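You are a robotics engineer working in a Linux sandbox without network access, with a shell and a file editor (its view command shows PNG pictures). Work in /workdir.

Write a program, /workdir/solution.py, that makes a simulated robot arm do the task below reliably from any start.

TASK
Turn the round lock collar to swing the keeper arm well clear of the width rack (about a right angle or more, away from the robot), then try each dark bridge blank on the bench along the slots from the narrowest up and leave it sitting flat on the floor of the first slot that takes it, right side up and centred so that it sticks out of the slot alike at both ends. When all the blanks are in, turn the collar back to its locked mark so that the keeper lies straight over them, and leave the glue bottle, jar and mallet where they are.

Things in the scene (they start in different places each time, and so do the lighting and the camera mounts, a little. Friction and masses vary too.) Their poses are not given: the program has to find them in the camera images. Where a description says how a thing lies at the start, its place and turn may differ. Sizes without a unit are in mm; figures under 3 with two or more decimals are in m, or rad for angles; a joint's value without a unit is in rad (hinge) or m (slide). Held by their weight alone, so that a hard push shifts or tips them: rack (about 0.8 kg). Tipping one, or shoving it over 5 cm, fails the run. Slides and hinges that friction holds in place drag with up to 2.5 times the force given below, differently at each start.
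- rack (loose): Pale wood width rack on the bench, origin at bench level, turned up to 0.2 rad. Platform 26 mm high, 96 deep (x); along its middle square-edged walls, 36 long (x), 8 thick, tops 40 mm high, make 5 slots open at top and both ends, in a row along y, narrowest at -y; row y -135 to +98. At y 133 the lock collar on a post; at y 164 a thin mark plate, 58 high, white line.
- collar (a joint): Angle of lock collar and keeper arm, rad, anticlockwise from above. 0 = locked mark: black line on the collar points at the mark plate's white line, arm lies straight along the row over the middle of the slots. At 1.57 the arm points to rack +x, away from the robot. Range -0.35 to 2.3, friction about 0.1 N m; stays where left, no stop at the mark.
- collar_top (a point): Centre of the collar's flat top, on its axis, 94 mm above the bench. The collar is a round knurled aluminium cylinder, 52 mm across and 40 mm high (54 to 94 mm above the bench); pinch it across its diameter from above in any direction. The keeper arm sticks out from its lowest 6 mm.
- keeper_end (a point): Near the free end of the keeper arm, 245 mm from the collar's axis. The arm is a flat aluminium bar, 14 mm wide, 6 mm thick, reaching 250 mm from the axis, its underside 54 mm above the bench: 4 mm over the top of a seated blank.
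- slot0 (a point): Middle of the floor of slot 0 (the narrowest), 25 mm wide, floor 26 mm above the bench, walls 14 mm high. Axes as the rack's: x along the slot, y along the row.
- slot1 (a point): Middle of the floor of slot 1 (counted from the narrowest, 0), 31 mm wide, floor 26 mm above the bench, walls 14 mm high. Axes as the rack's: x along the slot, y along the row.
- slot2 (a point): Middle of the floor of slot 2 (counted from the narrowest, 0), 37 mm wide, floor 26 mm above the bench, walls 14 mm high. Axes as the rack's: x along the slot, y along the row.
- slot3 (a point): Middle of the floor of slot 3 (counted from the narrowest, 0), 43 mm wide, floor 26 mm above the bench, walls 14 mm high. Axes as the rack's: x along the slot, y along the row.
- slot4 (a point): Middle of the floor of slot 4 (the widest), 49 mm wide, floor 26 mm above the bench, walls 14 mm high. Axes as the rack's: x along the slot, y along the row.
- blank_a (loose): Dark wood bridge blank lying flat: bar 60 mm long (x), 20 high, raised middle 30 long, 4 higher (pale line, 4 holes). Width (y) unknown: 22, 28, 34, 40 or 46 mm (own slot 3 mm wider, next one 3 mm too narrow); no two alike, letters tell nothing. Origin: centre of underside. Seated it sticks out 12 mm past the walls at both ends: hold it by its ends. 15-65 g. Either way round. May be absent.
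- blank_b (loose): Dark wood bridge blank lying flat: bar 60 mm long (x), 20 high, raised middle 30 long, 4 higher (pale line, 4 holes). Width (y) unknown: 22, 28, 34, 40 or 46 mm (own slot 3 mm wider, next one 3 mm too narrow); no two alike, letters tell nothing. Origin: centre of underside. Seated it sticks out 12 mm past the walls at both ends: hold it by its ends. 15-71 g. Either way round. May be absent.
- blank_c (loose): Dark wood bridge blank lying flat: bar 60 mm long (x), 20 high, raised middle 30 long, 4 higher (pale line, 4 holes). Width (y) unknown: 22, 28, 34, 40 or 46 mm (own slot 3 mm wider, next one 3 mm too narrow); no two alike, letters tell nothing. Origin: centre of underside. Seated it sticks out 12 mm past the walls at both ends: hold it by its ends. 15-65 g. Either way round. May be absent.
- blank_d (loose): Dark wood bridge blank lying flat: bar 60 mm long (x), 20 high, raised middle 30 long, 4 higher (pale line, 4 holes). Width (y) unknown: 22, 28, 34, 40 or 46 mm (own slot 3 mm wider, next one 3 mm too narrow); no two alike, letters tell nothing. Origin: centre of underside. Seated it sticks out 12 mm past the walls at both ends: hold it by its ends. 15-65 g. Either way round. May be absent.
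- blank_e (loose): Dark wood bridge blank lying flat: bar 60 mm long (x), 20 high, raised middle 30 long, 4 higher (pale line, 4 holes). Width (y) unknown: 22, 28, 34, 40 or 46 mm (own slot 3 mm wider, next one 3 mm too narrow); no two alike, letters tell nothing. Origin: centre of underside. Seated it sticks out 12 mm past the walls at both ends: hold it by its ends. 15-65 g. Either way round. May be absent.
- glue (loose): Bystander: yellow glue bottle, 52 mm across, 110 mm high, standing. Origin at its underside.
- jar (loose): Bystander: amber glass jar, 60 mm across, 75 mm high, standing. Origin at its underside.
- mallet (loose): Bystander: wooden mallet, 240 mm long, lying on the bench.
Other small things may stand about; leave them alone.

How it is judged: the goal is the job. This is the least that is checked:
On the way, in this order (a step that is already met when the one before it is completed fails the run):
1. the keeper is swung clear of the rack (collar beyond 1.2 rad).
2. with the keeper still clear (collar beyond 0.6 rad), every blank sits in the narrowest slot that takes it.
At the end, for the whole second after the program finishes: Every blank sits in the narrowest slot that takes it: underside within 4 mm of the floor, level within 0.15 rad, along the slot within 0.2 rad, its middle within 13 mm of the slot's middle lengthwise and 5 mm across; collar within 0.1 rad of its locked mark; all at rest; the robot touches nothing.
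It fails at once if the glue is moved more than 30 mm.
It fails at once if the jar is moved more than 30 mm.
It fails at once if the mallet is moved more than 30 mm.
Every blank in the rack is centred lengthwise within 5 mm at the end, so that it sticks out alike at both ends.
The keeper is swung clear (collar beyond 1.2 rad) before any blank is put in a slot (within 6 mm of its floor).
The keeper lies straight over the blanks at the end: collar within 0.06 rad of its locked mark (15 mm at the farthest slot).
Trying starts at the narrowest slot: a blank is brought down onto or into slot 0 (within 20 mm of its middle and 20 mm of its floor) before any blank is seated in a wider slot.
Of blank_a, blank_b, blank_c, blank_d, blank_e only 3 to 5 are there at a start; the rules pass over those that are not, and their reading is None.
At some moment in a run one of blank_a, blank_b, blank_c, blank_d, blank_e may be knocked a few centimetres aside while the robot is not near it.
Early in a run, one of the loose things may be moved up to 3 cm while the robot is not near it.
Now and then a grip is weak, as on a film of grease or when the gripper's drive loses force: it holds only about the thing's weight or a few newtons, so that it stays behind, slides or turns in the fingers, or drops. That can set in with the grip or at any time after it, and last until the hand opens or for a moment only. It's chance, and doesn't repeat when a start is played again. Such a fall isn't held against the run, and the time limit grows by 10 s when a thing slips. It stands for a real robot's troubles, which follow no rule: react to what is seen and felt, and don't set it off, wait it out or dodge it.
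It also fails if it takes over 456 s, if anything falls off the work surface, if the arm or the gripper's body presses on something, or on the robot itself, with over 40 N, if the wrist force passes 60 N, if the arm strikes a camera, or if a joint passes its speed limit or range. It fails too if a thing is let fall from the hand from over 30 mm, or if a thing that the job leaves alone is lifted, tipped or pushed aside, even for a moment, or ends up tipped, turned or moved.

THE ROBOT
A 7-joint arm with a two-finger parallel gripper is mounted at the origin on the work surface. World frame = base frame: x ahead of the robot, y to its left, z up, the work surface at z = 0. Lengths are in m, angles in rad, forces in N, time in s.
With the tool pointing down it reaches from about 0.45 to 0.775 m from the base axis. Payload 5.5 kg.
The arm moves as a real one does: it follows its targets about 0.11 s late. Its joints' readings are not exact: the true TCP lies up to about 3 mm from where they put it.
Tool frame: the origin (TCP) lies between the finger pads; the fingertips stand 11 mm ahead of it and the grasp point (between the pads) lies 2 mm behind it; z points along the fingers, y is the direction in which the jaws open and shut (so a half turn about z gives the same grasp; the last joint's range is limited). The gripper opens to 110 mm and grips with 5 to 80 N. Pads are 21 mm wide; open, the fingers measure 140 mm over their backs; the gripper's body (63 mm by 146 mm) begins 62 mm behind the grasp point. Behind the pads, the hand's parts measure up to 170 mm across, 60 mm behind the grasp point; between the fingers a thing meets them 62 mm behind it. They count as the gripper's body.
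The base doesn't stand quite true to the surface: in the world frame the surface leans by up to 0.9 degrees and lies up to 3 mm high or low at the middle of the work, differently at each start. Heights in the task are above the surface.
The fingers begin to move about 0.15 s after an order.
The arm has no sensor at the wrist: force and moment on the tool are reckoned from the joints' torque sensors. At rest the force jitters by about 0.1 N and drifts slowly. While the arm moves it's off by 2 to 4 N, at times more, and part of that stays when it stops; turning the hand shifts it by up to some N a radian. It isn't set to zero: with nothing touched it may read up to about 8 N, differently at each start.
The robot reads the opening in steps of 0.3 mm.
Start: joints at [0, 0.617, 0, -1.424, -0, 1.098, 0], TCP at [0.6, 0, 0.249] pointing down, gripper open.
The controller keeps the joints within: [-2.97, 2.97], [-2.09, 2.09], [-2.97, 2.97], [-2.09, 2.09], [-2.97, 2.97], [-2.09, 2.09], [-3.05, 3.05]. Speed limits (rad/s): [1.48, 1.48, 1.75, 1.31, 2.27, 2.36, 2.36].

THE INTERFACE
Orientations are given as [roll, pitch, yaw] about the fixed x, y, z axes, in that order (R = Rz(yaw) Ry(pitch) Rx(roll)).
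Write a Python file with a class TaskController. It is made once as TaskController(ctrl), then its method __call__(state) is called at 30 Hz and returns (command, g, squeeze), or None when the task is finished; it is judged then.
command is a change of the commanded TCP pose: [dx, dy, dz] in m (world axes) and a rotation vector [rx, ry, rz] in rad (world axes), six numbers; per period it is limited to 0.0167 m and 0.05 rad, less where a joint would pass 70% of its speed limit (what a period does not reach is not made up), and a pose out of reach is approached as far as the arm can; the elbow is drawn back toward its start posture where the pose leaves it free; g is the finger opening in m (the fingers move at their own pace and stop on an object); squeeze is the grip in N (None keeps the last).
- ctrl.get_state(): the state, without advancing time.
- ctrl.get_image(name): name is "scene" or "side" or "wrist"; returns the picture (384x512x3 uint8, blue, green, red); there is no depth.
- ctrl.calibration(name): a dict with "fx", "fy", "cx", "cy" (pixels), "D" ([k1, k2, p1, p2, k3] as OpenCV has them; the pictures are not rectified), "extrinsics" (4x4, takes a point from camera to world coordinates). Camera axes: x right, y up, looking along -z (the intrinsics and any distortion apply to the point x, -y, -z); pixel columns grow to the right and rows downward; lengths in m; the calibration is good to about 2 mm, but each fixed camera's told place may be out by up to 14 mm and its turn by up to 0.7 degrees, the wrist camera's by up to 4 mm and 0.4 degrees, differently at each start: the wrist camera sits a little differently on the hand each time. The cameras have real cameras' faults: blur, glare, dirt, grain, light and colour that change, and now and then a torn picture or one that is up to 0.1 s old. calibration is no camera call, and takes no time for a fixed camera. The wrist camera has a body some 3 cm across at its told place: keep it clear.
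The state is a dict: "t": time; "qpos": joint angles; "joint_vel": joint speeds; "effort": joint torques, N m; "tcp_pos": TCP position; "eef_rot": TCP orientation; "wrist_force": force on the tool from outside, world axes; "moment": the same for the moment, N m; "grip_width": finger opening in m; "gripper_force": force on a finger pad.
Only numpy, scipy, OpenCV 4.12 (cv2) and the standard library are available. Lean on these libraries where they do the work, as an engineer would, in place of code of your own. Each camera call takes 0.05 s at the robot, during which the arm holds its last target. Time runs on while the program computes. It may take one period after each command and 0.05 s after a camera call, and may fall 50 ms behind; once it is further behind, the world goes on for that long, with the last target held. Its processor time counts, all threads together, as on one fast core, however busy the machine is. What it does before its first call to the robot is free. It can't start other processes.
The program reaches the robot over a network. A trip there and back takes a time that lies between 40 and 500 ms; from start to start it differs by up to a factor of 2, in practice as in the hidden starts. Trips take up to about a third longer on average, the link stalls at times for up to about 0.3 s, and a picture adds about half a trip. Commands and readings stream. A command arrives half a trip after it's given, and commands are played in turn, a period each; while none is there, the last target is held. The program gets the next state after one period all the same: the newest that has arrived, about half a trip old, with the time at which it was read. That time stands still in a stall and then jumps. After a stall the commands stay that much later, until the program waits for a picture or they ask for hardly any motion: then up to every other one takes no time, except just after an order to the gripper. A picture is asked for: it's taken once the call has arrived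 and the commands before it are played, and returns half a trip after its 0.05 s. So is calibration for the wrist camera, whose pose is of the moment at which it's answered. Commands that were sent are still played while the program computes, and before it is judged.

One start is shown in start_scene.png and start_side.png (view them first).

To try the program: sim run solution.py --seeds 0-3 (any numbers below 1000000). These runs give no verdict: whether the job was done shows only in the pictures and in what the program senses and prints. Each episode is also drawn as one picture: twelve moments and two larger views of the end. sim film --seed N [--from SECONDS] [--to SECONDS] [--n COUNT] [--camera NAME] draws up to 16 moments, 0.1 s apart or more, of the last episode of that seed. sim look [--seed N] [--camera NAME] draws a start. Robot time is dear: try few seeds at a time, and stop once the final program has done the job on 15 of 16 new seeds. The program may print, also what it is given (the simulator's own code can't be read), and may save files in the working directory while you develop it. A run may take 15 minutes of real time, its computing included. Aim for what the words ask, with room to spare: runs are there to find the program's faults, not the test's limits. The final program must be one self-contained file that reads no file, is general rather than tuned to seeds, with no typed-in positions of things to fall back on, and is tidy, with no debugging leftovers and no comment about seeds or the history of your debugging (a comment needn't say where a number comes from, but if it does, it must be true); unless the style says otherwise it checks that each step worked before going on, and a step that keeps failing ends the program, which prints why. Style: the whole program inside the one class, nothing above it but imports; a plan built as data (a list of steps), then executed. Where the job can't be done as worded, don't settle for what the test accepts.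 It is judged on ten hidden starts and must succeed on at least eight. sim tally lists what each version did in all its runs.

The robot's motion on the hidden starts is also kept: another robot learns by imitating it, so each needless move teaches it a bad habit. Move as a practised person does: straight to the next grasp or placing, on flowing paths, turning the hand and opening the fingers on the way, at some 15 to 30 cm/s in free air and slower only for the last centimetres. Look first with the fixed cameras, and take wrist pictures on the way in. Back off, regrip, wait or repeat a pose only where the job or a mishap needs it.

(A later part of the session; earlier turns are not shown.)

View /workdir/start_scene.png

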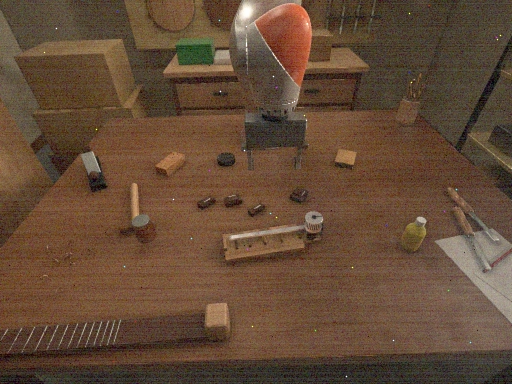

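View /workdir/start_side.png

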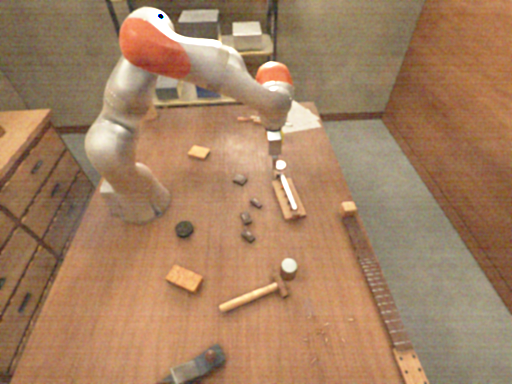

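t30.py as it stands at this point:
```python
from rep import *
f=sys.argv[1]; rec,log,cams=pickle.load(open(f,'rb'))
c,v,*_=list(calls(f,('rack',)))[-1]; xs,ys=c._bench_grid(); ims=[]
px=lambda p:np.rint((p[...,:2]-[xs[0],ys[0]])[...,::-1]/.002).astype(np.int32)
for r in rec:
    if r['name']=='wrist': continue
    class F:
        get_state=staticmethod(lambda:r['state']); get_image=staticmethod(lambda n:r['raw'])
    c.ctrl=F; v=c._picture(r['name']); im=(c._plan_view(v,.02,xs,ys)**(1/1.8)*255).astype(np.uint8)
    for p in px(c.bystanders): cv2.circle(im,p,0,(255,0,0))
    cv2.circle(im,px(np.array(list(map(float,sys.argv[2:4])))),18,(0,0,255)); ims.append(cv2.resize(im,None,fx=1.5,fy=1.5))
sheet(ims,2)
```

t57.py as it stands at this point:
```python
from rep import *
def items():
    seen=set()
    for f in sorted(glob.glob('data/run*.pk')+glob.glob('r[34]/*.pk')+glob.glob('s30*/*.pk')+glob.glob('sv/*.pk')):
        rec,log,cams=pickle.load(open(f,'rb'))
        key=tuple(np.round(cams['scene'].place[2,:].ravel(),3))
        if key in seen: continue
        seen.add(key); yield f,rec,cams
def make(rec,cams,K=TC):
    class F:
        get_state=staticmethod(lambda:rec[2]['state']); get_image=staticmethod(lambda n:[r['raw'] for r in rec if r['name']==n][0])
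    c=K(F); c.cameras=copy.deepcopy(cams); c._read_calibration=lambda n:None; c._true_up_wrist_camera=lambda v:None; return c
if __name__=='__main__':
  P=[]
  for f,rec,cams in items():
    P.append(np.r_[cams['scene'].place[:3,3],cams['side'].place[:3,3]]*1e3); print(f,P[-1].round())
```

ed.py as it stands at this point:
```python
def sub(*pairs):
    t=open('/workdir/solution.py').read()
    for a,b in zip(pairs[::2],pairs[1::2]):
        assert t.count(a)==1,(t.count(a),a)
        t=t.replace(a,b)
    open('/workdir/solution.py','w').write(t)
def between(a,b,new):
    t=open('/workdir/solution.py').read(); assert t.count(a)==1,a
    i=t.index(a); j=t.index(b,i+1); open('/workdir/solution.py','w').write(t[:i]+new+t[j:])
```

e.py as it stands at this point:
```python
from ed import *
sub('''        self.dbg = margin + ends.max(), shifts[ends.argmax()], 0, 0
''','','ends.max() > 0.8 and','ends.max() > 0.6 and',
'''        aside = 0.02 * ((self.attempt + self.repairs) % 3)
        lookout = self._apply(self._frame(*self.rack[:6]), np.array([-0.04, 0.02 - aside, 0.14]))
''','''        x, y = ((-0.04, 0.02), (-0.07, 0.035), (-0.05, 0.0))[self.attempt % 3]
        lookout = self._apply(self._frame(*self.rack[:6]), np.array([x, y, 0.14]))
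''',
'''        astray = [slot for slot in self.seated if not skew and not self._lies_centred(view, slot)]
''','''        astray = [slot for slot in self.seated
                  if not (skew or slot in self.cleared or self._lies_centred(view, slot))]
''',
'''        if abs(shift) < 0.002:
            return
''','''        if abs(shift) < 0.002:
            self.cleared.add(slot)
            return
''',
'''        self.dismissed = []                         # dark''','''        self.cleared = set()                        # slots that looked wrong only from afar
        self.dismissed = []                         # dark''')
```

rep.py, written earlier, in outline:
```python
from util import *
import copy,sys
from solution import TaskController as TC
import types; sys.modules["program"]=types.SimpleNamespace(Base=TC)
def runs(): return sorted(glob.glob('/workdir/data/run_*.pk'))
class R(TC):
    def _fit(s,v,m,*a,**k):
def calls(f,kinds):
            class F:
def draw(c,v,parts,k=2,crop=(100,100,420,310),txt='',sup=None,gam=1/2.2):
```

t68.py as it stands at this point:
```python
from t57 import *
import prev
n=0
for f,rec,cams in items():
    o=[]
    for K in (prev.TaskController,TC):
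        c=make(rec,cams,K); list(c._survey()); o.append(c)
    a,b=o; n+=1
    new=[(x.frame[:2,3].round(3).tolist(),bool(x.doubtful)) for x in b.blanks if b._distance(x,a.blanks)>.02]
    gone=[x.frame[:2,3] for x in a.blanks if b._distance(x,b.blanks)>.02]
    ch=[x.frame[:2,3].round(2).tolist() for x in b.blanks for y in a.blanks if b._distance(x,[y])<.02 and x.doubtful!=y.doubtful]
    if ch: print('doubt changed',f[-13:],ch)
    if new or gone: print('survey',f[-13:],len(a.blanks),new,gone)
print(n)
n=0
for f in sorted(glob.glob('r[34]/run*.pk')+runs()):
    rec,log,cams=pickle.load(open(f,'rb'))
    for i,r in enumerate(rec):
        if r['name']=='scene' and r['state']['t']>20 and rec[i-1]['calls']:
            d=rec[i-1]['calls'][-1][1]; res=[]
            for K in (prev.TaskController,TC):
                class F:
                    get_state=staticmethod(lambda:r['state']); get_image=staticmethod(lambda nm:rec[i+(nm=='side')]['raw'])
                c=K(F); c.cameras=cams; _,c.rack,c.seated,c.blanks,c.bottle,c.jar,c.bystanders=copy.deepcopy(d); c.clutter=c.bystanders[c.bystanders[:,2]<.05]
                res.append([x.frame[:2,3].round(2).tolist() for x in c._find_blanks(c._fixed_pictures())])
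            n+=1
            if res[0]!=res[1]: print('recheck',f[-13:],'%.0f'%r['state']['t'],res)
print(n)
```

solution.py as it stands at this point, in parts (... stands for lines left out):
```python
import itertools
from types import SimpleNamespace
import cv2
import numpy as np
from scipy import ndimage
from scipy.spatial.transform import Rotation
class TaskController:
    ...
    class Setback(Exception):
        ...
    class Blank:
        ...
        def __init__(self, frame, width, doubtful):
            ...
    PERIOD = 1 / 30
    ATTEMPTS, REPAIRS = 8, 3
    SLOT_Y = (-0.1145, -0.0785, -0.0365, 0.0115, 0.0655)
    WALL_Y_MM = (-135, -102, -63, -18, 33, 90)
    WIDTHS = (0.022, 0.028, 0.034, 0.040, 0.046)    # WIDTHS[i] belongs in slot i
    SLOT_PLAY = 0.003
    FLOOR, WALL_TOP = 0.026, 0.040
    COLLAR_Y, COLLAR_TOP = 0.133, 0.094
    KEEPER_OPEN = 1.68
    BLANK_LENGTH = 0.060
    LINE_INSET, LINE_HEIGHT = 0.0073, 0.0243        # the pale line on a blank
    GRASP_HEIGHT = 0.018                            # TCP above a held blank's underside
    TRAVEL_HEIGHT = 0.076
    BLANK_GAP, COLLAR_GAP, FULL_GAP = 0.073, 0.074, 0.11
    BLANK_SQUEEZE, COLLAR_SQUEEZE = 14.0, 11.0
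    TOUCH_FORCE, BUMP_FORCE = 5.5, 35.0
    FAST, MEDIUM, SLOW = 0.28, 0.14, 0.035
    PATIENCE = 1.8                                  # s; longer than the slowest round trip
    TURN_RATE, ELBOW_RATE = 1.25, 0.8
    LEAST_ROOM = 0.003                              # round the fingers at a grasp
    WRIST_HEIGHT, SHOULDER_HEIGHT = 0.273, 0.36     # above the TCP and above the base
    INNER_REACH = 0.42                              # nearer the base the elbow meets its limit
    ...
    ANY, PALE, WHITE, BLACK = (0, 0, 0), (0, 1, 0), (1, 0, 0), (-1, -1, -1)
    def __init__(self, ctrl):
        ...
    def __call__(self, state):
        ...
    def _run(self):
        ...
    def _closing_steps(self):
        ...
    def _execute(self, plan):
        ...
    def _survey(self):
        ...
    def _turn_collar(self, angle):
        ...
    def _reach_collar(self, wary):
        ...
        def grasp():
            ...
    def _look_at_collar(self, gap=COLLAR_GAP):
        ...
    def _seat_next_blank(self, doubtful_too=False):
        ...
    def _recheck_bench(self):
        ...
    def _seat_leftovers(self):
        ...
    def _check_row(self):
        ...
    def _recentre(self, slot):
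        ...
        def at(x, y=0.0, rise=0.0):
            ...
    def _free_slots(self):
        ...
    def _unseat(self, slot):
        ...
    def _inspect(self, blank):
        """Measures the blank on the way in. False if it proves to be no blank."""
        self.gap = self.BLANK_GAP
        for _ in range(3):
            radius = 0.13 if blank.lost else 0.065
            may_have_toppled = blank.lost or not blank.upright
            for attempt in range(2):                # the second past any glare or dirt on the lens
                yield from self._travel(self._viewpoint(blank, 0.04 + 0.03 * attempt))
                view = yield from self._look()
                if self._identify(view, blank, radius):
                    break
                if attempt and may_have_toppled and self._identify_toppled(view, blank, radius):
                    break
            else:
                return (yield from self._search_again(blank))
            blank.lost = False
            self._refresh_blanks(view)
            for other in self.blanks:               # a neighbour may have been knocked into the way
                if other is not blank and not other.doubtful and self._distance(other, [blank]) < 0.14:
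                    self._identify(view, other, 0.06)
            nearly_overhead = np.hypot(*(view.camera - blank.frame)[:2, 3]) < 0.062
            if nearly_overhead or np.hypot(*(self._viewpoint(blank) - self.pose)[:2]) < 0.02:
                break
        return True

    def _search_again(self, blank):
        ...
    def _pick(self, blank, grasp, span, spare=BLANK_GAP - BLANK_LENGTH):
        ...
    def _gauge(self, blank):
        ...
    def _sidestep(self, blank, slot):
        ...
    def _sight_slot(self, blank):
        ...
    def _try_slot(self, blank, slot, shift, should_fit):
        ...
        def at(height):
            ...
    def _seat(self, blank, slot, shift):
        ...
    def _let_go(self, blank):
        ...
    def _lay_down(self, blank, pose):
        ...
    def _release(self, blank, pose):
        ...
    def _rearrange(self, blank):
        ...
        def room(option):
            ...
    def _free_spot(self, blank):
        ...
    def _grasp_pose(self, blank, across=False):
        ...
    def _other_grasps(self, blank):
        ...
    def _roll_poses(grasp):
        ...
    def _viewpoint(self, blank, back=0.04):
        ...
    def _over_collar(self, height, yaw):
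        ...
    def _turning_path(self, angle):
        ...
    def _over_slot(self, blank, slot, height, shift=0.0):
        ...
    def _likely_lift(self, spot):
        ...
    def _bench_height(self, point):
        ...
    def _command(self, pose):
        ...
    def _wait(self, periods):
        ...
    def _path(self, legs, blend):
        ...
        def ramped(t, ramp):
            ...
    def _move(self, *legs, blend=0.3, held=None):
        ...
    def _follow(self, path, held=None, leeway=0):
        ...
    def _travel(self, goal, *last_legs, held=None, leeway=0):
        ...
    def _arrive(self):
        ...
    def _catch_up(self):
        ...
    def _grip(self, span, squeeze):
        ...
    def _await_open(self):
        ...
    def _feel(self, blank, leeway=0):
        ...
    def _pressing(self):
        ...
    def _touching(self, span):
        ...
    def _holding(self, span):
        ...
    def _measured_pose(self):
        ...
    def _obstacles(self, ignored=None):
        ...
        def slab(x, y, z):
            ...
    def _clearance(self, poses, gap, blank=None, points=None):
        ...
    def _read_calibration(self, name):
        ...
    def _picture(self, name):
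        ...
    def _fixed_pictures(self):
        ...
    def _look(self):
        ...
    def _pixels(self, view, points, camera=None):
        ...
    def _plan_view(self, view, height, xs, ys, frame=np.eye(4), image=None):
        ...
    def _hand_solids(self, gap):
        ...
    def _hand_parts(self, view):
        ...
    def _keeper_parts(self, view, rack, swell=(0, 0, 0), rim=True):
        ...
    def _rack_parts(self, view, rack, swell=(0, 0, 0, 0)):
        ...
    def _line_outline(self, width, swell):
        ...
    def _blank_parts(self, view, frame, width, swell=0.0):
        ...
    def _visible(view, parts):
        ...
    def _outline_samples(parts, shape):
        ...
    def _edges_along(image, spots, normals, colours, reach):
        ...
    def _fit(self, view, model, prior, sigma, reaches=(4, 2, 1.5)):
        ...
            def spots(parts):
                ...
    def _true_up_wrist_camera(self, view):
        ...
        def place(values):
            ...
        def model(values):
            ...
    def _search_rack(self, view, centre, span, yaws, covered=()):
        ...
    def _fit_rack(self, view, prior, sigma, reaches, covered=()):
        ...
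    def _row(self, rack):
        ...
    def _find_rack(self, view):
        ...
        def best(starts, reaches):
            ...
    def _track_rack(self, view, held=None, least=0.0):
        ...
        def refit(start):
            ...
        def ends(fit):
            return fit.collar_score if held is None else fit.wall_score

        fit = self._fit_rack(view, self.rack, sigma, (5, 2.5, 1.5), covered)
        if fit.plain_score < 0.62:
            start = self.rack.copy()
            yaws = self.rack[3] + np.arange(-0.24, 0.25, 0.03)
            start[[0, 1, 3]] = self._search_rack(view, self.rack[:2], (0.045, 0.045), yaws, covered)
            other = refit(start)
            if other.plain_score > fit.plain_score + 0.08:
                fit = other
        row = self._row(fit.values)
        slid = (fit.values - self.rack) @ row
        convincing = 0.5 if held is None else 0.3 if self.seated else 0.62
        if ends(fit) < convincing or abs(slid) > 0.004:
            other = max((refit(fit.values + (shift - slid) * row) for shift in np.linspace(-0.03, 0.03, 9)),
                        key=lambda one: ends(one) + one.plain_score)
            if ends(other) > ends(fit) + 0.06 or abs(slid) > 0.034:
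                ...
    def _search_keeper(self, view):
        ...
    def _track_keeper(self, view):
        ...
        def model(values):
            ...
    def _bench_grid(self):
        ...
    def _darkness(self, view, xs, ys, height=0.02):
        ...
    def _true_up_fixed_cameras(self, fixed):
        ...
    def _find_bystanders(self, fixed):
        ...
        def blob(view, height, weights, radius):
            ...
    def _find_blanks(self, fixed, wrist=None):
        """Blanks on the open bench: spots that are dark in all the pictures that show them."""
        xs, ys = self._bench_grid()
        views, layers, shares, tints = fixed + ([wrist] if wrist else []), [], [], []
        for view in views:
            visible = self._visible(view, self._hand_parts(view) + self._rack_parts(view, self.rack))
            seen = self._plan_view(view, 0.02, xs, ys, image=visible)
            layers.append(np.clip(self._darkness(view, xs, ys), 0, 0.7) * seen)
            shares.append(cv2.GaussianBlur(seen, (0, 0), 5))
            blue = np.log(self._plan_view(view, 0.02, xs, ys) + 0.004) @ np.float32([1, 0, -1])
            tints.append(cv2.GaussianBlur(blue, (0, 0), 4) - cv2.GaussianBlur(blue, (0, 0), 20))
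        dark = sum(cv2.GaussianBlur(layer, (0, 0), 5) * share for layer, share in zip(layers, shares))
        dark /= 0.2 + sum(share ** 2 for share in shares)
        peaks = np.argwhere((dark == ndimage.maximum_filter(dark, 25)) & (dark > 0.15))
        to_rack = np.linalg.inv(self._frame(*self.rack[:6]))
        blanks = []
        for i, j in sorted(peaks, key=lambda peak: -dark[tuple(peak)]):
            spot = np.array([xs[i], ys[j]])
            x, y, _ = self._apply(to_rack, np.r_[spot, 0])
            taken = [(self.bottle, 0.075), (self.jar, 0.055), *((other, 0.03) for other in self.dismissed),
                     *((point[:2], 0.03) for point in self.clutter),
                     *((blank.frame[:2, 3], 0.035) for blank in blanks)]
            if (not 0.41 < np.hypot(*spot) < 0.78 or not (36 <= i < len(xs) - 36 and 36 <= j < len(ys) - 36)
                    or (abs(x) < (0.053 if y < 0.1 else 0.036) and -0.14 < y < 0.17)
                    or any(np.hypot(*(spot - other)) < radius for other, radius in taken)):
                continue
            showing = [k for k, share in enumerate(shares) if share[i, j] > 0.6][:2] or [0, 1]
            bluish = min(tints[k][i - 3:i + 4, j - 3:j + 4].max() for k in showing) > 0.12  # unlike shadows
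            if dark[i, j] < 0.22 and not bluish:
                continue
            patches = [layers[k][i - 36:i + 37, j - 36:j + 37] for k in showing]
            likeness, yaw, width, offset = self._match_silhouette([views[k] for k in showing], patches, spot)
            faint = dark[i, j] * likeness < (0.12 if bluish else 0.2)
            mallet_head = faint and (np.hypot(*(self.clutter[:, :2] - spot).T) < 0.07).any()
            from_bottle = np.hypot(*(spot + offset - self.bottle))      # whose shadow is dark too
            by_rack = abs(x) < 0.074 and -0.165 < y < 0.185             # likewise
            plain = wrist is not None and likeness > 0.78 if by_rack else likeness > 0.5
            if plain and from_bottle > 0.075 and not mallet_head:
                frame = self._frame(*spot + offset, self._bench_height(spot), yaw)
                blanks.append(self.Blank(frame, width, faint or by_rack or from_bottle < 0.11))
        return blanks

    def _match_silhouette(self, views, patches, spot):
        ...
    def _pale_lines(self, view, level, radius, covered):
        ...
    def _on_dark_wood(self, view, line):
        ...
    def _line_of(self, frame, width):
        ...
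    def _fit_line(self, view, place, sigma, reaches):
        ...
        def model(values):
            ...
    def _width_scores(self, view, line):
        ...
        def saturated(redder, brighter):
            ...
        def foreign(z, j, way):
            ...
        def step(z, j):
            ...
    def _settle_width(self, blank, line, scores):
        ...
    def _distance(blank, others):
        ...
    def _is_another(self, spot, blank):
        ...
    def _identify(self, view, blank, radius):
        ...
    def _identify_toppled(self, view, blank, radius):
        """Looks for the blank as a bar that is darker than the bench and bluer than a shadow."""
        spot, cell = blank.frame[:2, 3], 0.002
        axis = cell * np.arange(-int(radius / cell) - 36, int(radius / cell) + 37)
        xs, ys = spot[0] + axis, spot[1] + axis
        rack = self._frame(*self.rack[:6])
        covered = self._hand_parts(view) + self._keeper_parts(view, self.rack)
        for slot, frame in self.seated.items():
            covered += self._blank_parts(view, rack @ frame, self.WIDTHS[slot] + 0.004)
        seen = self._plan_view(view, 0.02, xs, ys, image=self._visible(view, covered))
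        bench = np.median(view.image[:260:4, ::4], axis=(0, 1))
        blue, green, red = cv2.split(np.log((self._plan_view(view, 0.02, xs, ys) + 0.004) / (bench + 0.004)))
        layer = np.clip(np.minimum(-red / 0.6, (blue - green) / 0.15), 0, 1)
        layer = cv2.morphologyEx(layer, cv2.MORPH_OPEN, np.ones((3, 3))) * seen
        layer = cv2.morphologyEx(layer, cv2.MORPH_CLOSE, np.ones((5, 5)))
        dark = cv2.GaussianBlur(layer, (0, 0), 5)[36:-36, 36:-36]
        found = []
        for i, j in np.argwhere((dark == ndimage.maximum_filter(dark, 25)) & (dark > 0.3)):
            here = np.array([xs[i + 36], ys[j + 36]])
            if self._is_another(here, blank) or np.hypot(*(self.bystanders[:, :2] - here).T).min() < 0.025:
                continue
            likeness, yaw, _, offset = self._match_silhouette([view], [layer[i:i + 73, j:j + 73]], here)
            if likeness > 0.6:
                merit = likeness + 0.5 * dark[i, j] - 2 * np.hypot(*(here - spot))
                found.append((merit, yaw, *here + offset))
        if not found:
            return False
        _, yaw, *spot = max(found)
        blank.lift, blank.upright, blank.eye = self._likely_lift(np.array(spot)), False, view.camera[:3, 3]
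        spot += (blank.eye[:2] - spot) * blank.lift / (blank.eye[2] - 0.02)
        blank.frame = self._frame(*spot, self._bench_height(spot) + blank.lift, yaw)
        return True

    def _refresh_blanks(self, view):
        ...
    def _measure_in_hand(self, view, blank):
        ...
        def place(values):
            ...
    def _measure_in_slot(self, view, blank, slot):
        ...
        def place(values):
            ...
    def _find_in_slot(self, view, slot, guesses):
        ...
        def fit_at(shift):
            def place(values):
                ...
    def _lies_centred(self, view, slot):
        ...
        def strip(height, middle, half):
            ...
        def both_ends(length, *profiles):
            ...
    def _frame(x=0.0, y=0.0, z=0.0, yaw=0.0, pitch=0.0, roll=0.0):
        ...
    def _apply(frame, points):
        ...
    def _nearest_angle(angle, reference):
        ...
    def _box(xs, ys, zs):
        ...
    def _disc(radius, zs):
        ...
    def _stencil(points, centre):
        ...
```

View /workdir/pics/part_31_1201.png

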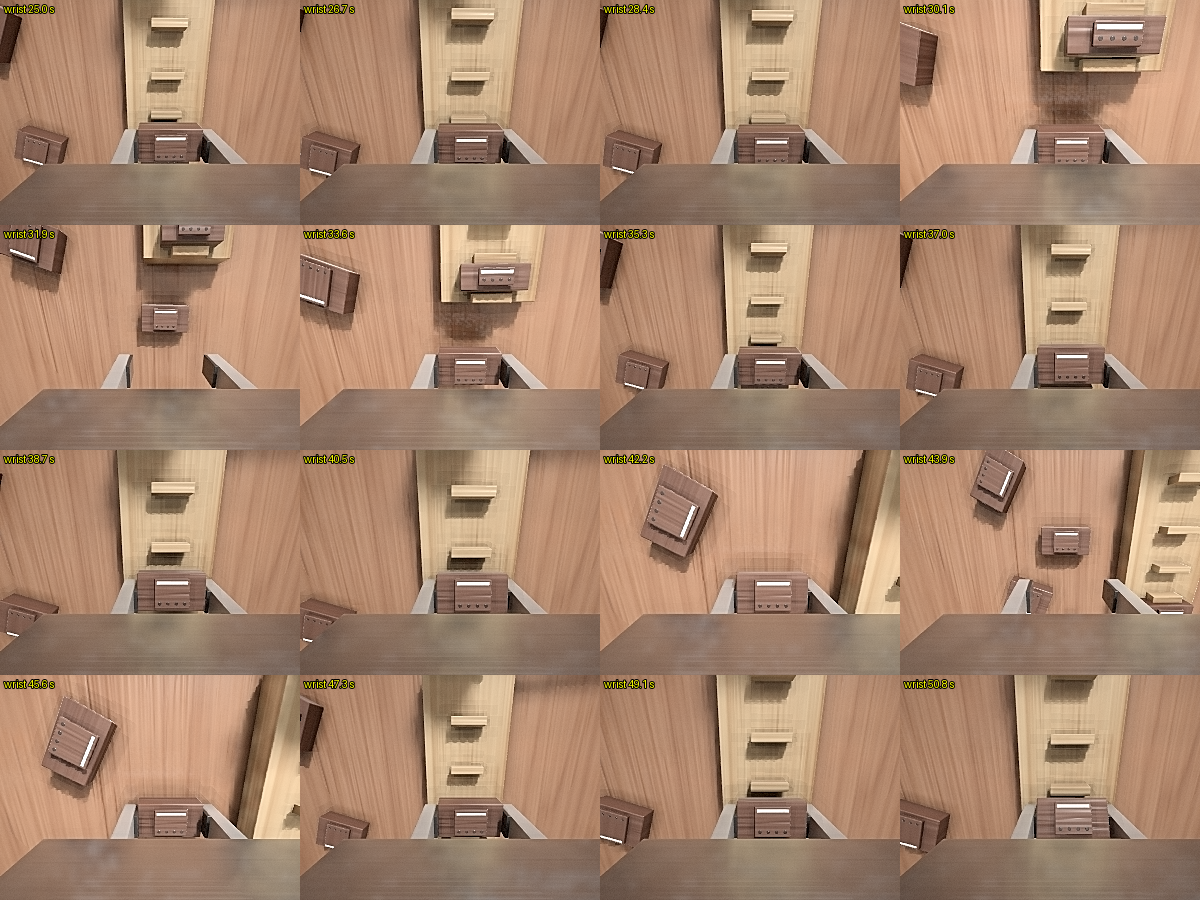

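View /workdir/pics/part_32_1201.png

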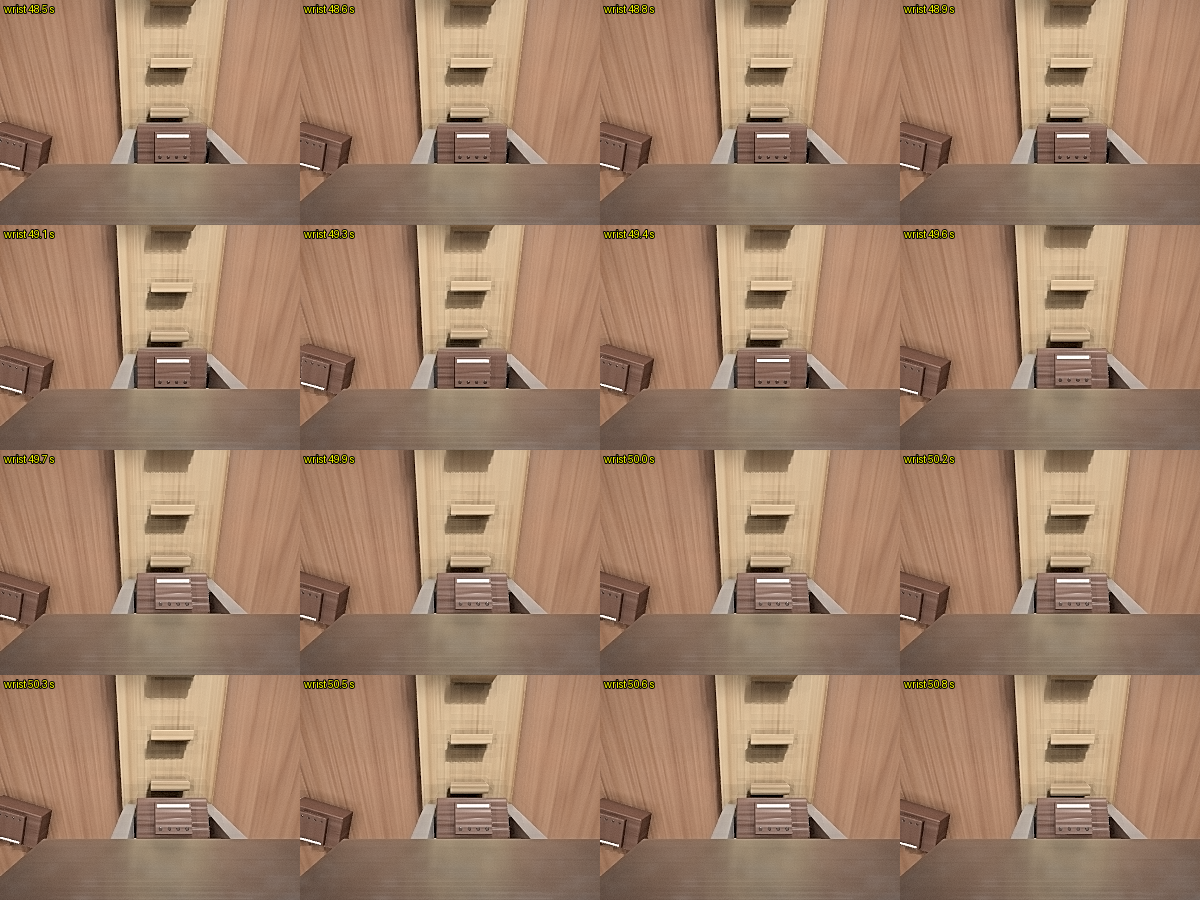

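```bash
cd /workdir && cat dev.py > off.py; cat >> off.py <<'E'
Dev=TaskController
class TaskController(Dev):
    def _rearrange(s,b):
        s.program=iter([]); yield s._command(s.pose)
    def _seat(s,b,k,sh):
        pickle.dump((s.rec,s.log,s.cameras),open('data/run_1201.pk','wb'))
        yield from super()._seat(b,k,sh)
E
sim run off.py --seeds 1201 | grep -v drawn; ls data/run*
```

```text
seed 1201: ran (45.13 s, 2.24 s of it while the program computed)
  peaks (forces smoothed over 0.04 s; joint_speed as a share of its limit): {'wrist_N': 19.51, 'joint_speed': 0.53}
  printed:
      4.8   rack d [-0.   0.3 -1.4  7.9 -0.1  0.3 -5.4] abs [ 0.5  9.  -7.5] 0.76
      4.8   keeper 0.184 [-0.2 -1. ]
      6.3   rack d [ 0.5  0.8  0.2  4.5 -0.1  0.1 -3.7] abs [ 0.7  9.  -7.3] 0.66
      6.3   keeper 0.182 [-0.1 -1.1]
      9.4   keeper 1.683 [ 0.2 -0.4]
     13.0 identify True [ 0.5555 -0.2123  0.0032] 0.022 -> 0.022 0.0 (2.39, 0.83)
    15.3 s, seat blank 1: the grip has gone weak
     17.4 identify True [ 0.5552 -0.2121  0.0032] 0.022 -> 0.022 0.0 (1.99, 0.38)
     20.5   in hand True 0.022 [  0.   -0.  -18.1] [  0.   -0.1 -18.5] (3.05, 0.8)
     20.5   rack d [-0.9  2.  -1.9 -8.3  0.9  0.2  0. ] abs [-1.2  9.9 -7.1] 0.67
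     22.1   try 0 0.0 True True [2.0]
     23.7   in slot 0 [ 0.1 -1.3] fz 3.2
     26.1 identify True [ 0.5424  0.2212 -0.0016] 0.028 -> 0.034 0.0 (2.57, 0.7)
     29.7   in hand True 0.034 [  0.1  -0.  -18.1] [ -0.2  -0.2 -15.8] (3.58, 0.83)
     29.7   rack d [ 0.2 -0.3  1.5 -2.3  1.   1.1  0. ] abs [ 0.3 10.9 -6.1] 0.56
     30.7   try 1 0.0 False False [10.3]
     32.2   try 2 0.0 True True [1.2]
     33.5   in slot 2 [-0.1  0.1] fz 1.9
     36.9 identify False [ 0.614  -0.434   0.0056] 0.028 -> 0.028 0.0 None
     38.0 identify False [ 0.614  -0.434   0.0056] 0.028 -> 0.028 0.0 None
    40.5 s, seat blank 3: the blank is not where it was seen
     42.3 identify False [ 0.614  -0.436   0.0034] 0.028 -> 0.028 0.0 None
     43.4 identify False [ 0.614  -0.436   0.0034] 0.028 -> 0.028 0.0 None
     43.4 toppled True [ 0.614  -0.42    0.0032] 0.0
    saved data/run_1799233935.71.pk
1 run
data/run_1201.pk
data/run_1799233935.71.pk
```

```bash
cd /workdir && rm data/run_1201.pk; f=data/run_1799233935.71.pk; python3 t30.py $f 0.614 -0.434; cp m.png k.png; python3 - <<'E'
from t57 import *
import prev
exec(open('t70.py').read().split('strong=[]')[0])
f,rec,cams=next(items()); print(f)
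for K in (prev.TaskController,TC):
    c=make(rec,cams,K); list(c._survey()); print([(b.frame[:2,3].round(3).tolist(),bool(b.doubtful),b.scores is not None) for b in c.blanks])
for x in cands(c,c._fixed_pictures()+[c._picture('wrist')]): print(x)
ims=[]
for c,v,what,a,t in calls(f,('rack',)):
    if not a: continue
    r=c.rack.copy(); c._track_rack(v,*a); print('%.1f'%t,[(round(x.plain_score,2),round(x.wall_score,2),round((x.values[:7]-r)@c._row(r)*1e3,1)) for x in c.fits])
    x=min(c.fits,key=lambda f:abs(f.values[:7]-c.rack).sum())
    ims.append(draw(c,v,x.parts,k=2,crop=(100,0,460,300),txt='%.1f'%t))
sheet(ims,2)
E
```

View /workdir/m.png

View /workdir/k.png

```text
data/run_1799233935.71.pk
[([0.546, 0.223], False, True), ([0.446, 0.059], False, True), ([0.469, -0.096], False, True), ([0.634, -0.138], True, False), ([0.556, -0.212], False, True), ([0.616, -0.434], False, False)]
[([0.546, 0.223], False, True), ([0.446, 0.059], False, True), ([0.469, -0.096], False, True), ([0.634, -0.138], True, False), ([0.556, -0.212], False, True), ([0.616, -0.434], False, False)]
(array([0.45, 0.03]), np.float32(0.42864886), np.float64(0.837947279214859), [0.19, 0.13], np.float64(0.3388037780190773))
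(array([ 0.48, -0.12]), np.float32(0.38736886), np.float64(0.8089065551757812), [0.23, 0.15], np.float64(0.28802777643831534))
(array([0.55, 0.19]), np.float32(0.48853987), np.float64(0.8530639111995697), [0.05, 0.16], np.float64(0.31605695689226676))
(array([ 0.56, -0.23]), np.float32(0.34767467), np.float64(0.8868775963783264), [0.33, 0.1], np.float64(0.17538529014715018))
(array([ 0.6 , -0.43]), np.float32(0.26277786), np.float64(0.7783125340938568), [-0.07, -0.01], np.float64(0.06264183905346336))
20.5 [(np.float64(0.7), np.float64(0.42), np.float64(2.0)), (np.float64(0.79), np.float64(0.23), np.float64(-34.4)), (np.float64(0.8), np.float64(0.2), np.float64(-24.3)), (np.float64(0.8), np.float64(0.24), np.float64(-14.5)), (np.float64(0.8), np.float64(0.16), np.float64(-6.8)), (np.float64(0.71), np.float64(0.43), np.float64(2.0)), (np.float64(0.71), np.float64(0.43), np.float64(2.0)), (np.float64(0.8), np.float64(0.2), np.float64(14.5)), (np.float64(0.79), np.float64(0.12), np.float64(16.6)), (np.float64(0.67), np.float64(0.21), np.float64(32.0))]
29.7 [(np.float64(0.54), np.float64(0.48), np.float64(-0.3)), (np.float64(0.56), np.float64(0.46), np.float64(-0.4))]
```

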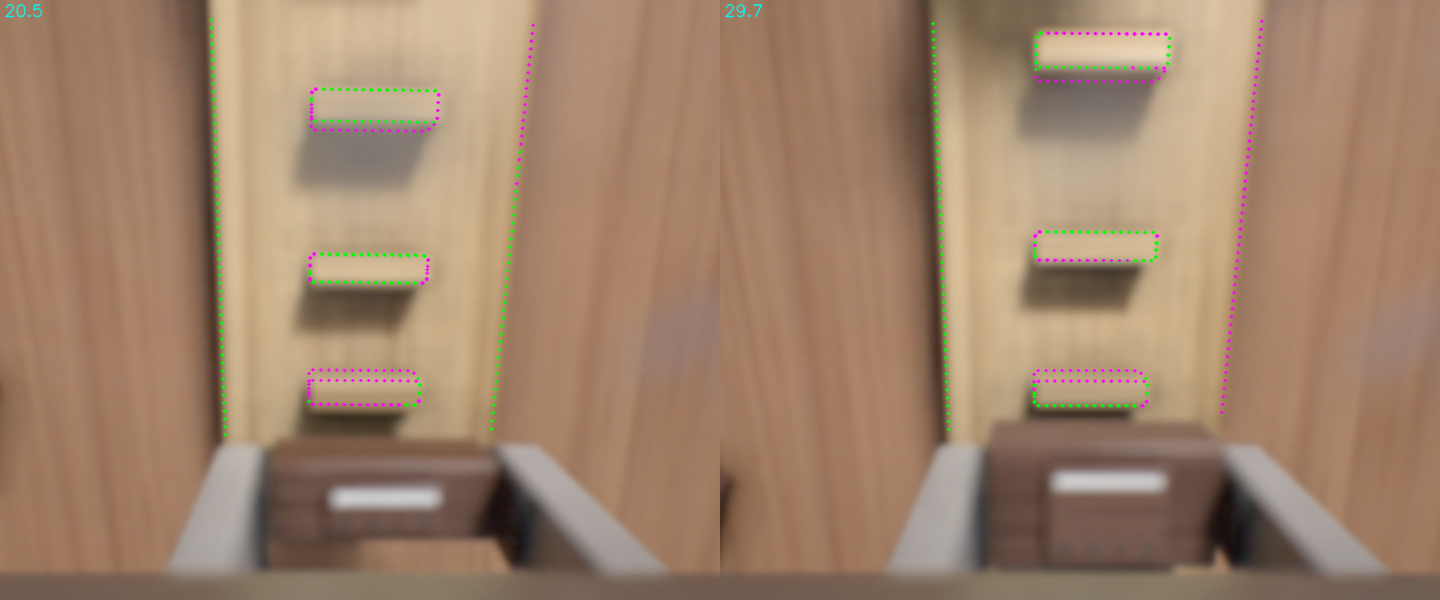

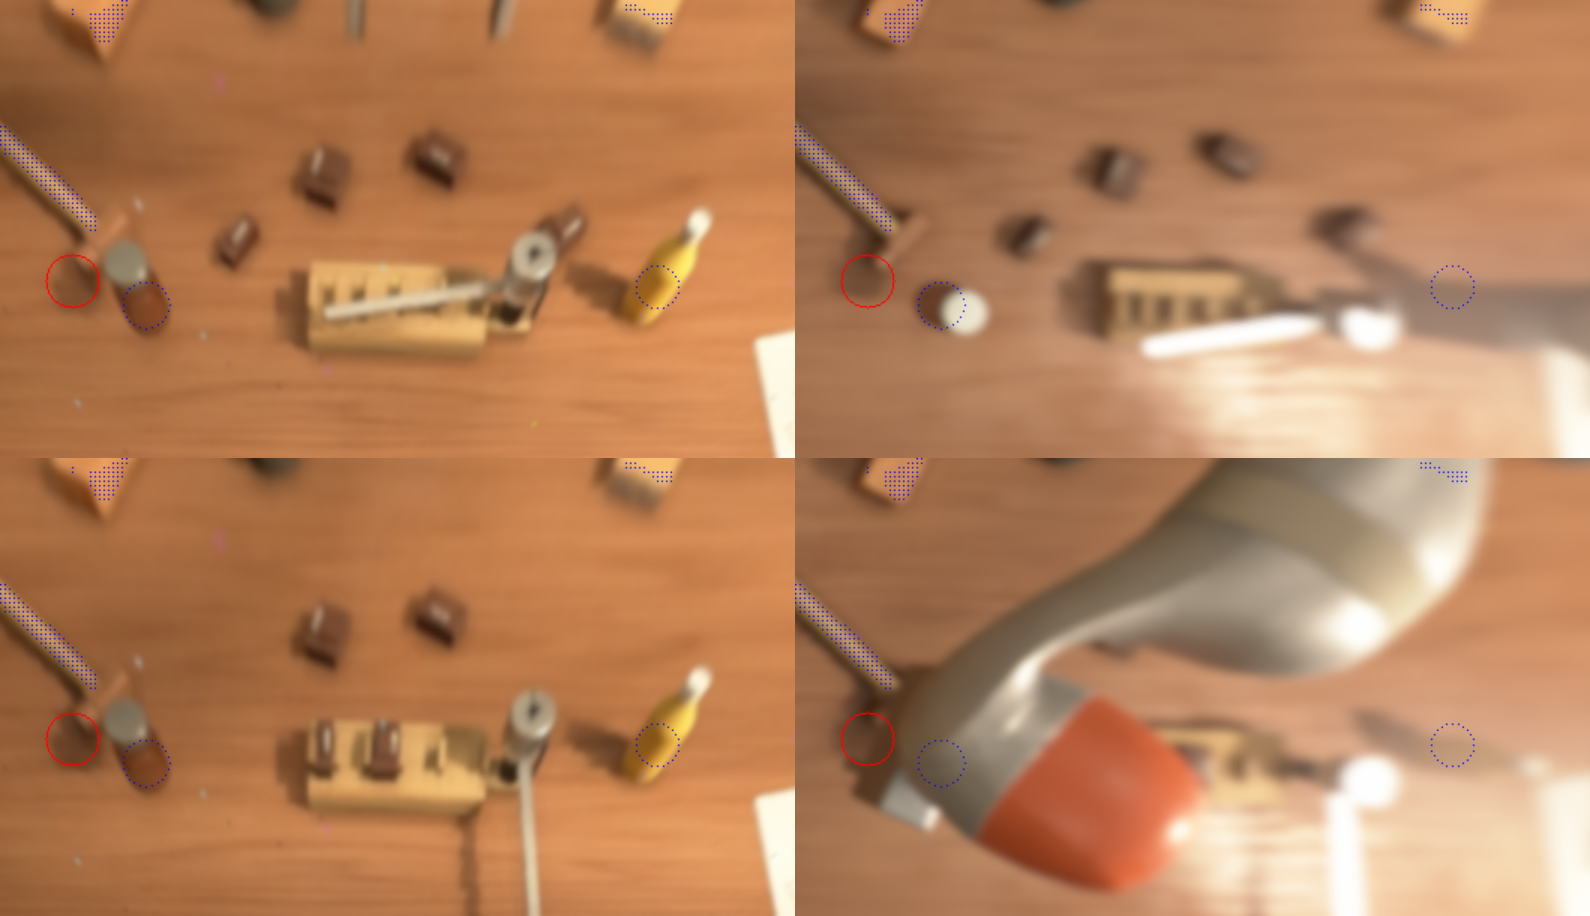

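```bash
cd /workdir && cp solution.py prev.py && cat > e.py <<'E'
from ed import *
sub('''                        key=lambda one: ends(one) + one.plain_score)
''','''                        key=lambda one: ends(one) + (1 if held is None else 0.2) * one.plain_score)
''',
'''            may_have_toppled = blank.lost or not blank.upright
''','''            may_have_toppled = blank.scores is not None and (blank.lost or not blank.upright)
''',
'''            mallet_head = faint and (np.hypot(*(self.clutter[:, :2] - spot).T) < 0.07).any()
''','''            by_mallet = (np.hypot(*(self.clutter[:, :2] - spot).T) < 0.07).any()
            mallet_head = by_mallet and not bluish and dark[i, j] * likeness < 0.25
''',
'''            if self._is_another(here, blank) or np.hypot(*(self.bystanders[:, :2] - here).T).min() < 0.025:
                continue
''','''            to_bystander = np.hypot(*(self.bystanders[:, :2] - here).T).min()
            to_clutter = np.hypot(*(self.clutter[:, :2] - here).T).min(initial=np.inf)  # the mallet's handle
            if self._is_another(here, blank) or to_bystander < 0.025 or to_clutter < 0.075:
                continue
''')
E
python3 e.py; python3 -m pyflakes solution.py; awk 'length>110{print FILENAME": "FNR}' solution.py; python3 t68.py; cat > t72.py <<'E'
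from rep import *
import prev
rng=np.random.default_rng(0); P=prev.TaskController
def trial(c,v,a,K,start,img):
    c.rack=start.copy(); v.image=img
    try: K._track_rack(c,v,*a)
    except Exception: return None
    return c.rack.copy()
# the hard pictures, with grain and small errors in the prior
bad={P:[],TC:[]}
for c,v,what,a,t in calls(runs()[0],('rack',)):
    if not a: continue
    r=c.rack.copy(); im=v.image.copy(); ref=trial(c,v,a,TC,r,im)
    for k in range(40):
        s=r+rng.normal(0,1,7)*[.001,.0012,.001,.004,.001,.001,0]; n=im*(1+cv2.GaussianBlur(rng.normal(0,.03,im.shape).astype(np.float32),(0,0),1))
        for K in bad:
            o=trial(c,v,a,K,s,n); bad[K].append(99 if o is None else round(float((o-ref)@c._row(ref)*1e3),1))
for K in bad: print(K.__module__,len(bad[K]),[x for x in bad[K] if abs(x)>1.5])
n=0;d=0;w={P:0,TC:0}
for f in sorted(glob.glob('r[34]/run*.pk')):
    for c,v,what,a,t in calls(f,('rack',)):
        if not a: continue
        r=c.rack.copy(); o=[trial(c,v,a,K,r,v.image) for K in (P,TC)]; n+=1
        if (o[0] is None)!=(o[1] is None) or (o[0] is not None and abs(o[0]-o[1])[:2].max()>.0007): print('differs',f,t,(o[0]-r)[:2]*1e3,(o[1]-r)[:2]*1e3)
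        if n%3==0 and o[1] is not None:
            d+=1; s=r+c._row(r)*rng.choice([-1,1])*rng.uniform(.008,.028)
            for K in w:
                x=trial(c,v,a,K,s,v.image); w[K]+=x is None or abs((x-o[1])@c._row(r))>.0015
print(n,'moved-rack trials',d,'missed',list(w.values()))
E
python3 t72.py
```

```text
survey 9233935.71.pk 6 [] [array([ 0.62, -0.43])]
63
28
prev 80 [-26.0, -25.9, -25.9, -25.9, -25.9, -25.9, -25.9, -26.0, -26.0, -25.9, -26.0, -25.9, -26.0, -25.9, -25.8, -26.0]
solution 80 []
Traceback (most recent call last):
  File "/workdir/t72.py", line 24, in <module>
    if (o[0] is None)!=(o[1] is None) or (o[0] is not None and abs(o[0]-o[1])[:2].max()>.0007): print('differs',f,t,(o[0]-r)[:2]*1e3,(o[1]-r)[:2]*1e3)
                                                                                                                                      ~~~~^~
TypeError: unsupported operand type(s) for -: 'NoneType' and 'float'
```

```bash
cd /workdir && cat t72.py && diff prev.py solution.py; grep -n "def " solution.py
```

```text
from rep import *
import prev
rng=np.random.default_rng(0); P=prev.TaskController
def trial(c,v,a,K,start,img):
    c.rack=start.copy(); v.image=img
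    try: K._track_rack(c,v,*a)
    except Exception: return None
    return c.rack.copy()
# the hard pictures, with grain and small errors in the prior
bad={P:[],TC:[]}
for c,v,what,a,t in calls(runs()[0],('rack',)):
    if not a: continue
    r=c.rack.copy(); im=v.image.copy(); ref=trial(c,v,a,TC,r,im)
    for k in range(40):
        s=r+rng.normal(0,1,7)*[.001,.0012,.001,.004,.001,.001,0]; n=im*(1+cv2.GaussianBlur(rng.normal(0,.03,im.shape).astype(np.float32),(0,0),1))
        for K in bad:
            o=trial(c,v,a,K,s,n); bad[K].append(99 if o is None else round(float((o-ref)@c._row(ref)*1e3),1))
for K in bad: print(K.__module__,len(bad[K]),[x for x in bad[K] if abs(x)>1.5])
n=0;d=0;w={P:0,TC:0}
for f in sorted(glob.glob('r[34]/run*.pk')):
    for c,v,what,a,t in calls(f,('rack',)):
        if not a: continue
        r=c.rack.copy(); o=[trial(c,v,a,K,r,v.image) for K in (P,TC)]; n+=1
        if (o[0] is None)!=(o[1] is None) or (o[0] is not None and abs(o[0]-o[1])[:2].max()>.0007): print('differs',f,t,(o[0]-r)[:2]*1e3,(o[1]-r)[:2]*1e3)
        if n%3==0 and o[1] is not None:
            d+=1; s=r+c._row(r)*rng.choice([-1,1])*rng.uniform(.008,.028)
            for K in w:
                x=trial(c,v,a,K,s,v.image); w[K]+=x is None or abs((x-o[1])@c._row(r))>.0015
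print(n,'moved-rack trials',d,'missed',list(w.values()))
309c309
<             may_have_toppled = blank.lost or not blank.upright
---
>             may_have_toppled = blank.scores is not None and (blank.lost or not blank.upright)
1086c1086
<                         key=lambda one: ends(one) + one.plain_score)
---
>                         key=lambda one: ends(one) + (1 if held is None else 0.2) * one.plain_score)
1208c1208,1209
<             mallet_head = faint and (np.hypot(*(self.clutter[:, :2] - spot).T) < 0.07).any()
---
>             by_mallet = (np.hypot(*(self.clutter[:, :2] - spot).T) < 0.07).any()
>             mallet_head = by_mallet and not bluish and dark[i, j] * likeness < 0.25
1402c1403,1405
<             if self._is_another(here, blank) or np.hypot(*(self.bystanders[:, :2] - here).T).min() < 0.025:
---
>             to_bystander = np.hypot(*(self.bystanders[:, :2] - here).T).min()
>             to_clutter = np.hypot(*(self.clutter[:, :2] - here).T).min(initial=np.inf)  # the mallet's handle
>             if self._is_another(here, blank) or to_bystander < 0.025 or to_clutter < 0.075:
24:        def __init__(self, frame, width, doubtful):
69:    def __init__(self, ctrl):
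88:    def __call__(self, state):
94:    def _run(self):
103:    def _closing_steps(self):
108:    def _execute(self, plan):
125:    def _survey(self):
143:    def _turn_collar(self, angle):
166:    def _reach_collar(self, wary):
172:        def grasp():
187:    def _look_at_collar(self, gap=COLLAR_GAP):
193:    def _seat_next_blank(self, doubtful_too=False):
215:    def _recheck_bench(self):
227:    def _seat_leftovers(self):
236:    def _check_row(self):
256:    def _recentre(self, slot):
258:        def at(x, y=0.0, rise=0.0):
294:    def _free_slots(self):
297:    def _unseat(self, slot):
304:    def _inspect(self, blank):
329:    def _search_again(self, blank):
348:    def _pick(self, blank, grasp, span, spare=BLANK_GAP - BLANK_LENGTH):
366:    def _gauge(self, blank):
384:    def _sidestep(self, blank, slot):
389:    def _sight_slot(self, blank):
399:    def _try_slot(self, blank, slot, shift, should_fit):
405:        def at(height):
426:    def _seat(self, blank, slot, shift):
443:    def _let_go(self, blank):
458:    def _lay_down(self, blank, pose):
464:    def _release(self, blank, pose):
472:    def _rearrange(self, blank):
490:        def room(option):
500:    def _free_spot(self, blank):
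522:    def _grasp_pose(self, blank, across=False):
532:    def _other_grasps(self, blank):
546:    def _roll_poses(grasp):
550:    def _viewpoint(self, blank, back=0.04):
561:    def _over_collar(self, height, yaw):
565:    def _turning_path(self, angle):
579:    def _over_slot(self, blank, slot, height, shift=0.0):
586:    def _likely_lift(self, spot):
591:    def _bench_height(self, point):
597:    def _command(self, pose):
603:    def _wait(self, periods):
607:    def _path(self, legs, blend):
628:        def ramped(t, ramp):
639:    def _move(self, *legs, blend=0.3, held=None):
642:    def _follow(self, path, held=None, leeway=0):
654:    def _travel(self, goal, *last_legs, held=None, leeway=0):
681:    def _arrive(self):
691:    def _catch_up(self):
696:    def _grip(self, span, squeeze):
713:    def _await_open(self):
718:    def _feel(self, blank, leeway=0):
727:    def _pressing(self):
730:    def _touching(self, span):
733:    def _holding(self, span):
736:    def _measured_pose(self):
745:    def _obstacles(self, ignored=None):
747:        def slab(x, y, z):
766:    def _clearance(self, poses, gap, blank=None, points=None):
784:    def _read_calibration(self, name):
792:    def _picture(self, name):
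803:    def _fixed_pictures(self):
806:    def _look(self):
819:    def _pixels(self, view, points, camera=None):
824:    def _plan_view(self, view, height, xs, ys, frame=np.eye(4), image=None):
836:    def _hand_solids(self, gap):
844:    def _hand_parts(self, view):
850:    def _keeper_parts(self, view, rack, swell=(0, 0, 0), rim=True):
862:    def _rack_parts(self, view, rack, swell=(0, 0, 0, 0)):
880:    def _line_outline(self, width, swell):
884:    def _blank_parts(self, view, frame, width, swell=0.0):
891:    def _visible(view, parts):
900:    def _outline_samples(parts, shape):
925:    def _edges_along(image, spots, normals, colours, reach):
942:    def _fit(self, view, model, prior, sigma, reaches=(4, 2, 1.5)):
957:            def spots(parts):
979:    def _true_up_wrist_camera(self, view):
983:        def place(values):
986:        def model(values):
996:    def _search_rack(self, view, centre, span, yaws, covered=()):
1021:    def _fit_rack(self, view, prior, sigma, reaches, covered=()):
1033:    def _row(self, rack):
1037:    def _find_rack(self, view):
1042:        def best(starts, reaches):
1055:    def _track_rack(self, view, held=None, least=0.0):
1067:        def refit(start):
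1070:        def ends(fit):
1093:    def _search_keeper(self, view):
1109:    def _track_keeper(self, view):
1113:        def model(values):
1126:    def _bench_grid(self):
1130:    def _darkness(self, view, xs, ys, height=0.02):
1137:    def _true_up_fixed_cameras(self, fixed):
1152:    def _find_bystanders(self, fixed):
1159:        def blob(view, height, weights, radius):
1175:    def _find_blanks(self, fixed, wrist=None):
1218:    def _match_silhouette(self, views, patches, spot):
1239:    def _pale_lines(self, view, level, radius, covered):
1264:    def _on_dark_wood(self, view, line):
1273:    def _line_of(self, frame, width):
1277:    def _fit_line(self, view, place, sigma, reaches):
1281:        def model(values):
1287:    def _width_scores(self, view, line):
1305:        def saturated(redder, brighter):
1308:        def foreign(z, j, way):
1315:        def step(z, j):
1330:    def _settle_width(self, blank, line, scores):
1342:    def _distance(blank, others):
1345:    def _is_another(self, spot, blank):
1351:    def _identify(self, view, blank, radius):
1384:    def _identify_toppled(self, view, blank, radius):
1419:    def _refresh_blanks(self, view):
1432:    def _measure_in_hand(self, view, blank):
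1442:        def place(values):
1455:    def _measure_in_slot(self, view, blank, slot):
1460:        def place(values):
1467:    def _find_in_slot(self, view, slot, guesses):
1471:        def fit_at(shift):
1472:            def place(values):
1481:    def _lies_centred(self, view, slot):
1489:        def strip(height, middle, half):
1492:        def both_ends(length, *profiles):
1511:    def _frame(x=0.0, y=0.0, z=0.0, yaw=0.0, pitch=0.0, roll=0.0):
1519:    def _apply(frame, points):
1523:    def _nearest_angle(angle, reference):
1527:    def _box(xs, ys, zs):
1531:    def _disc(radius, zs):
1537:    def _stencil(points, centre):
```

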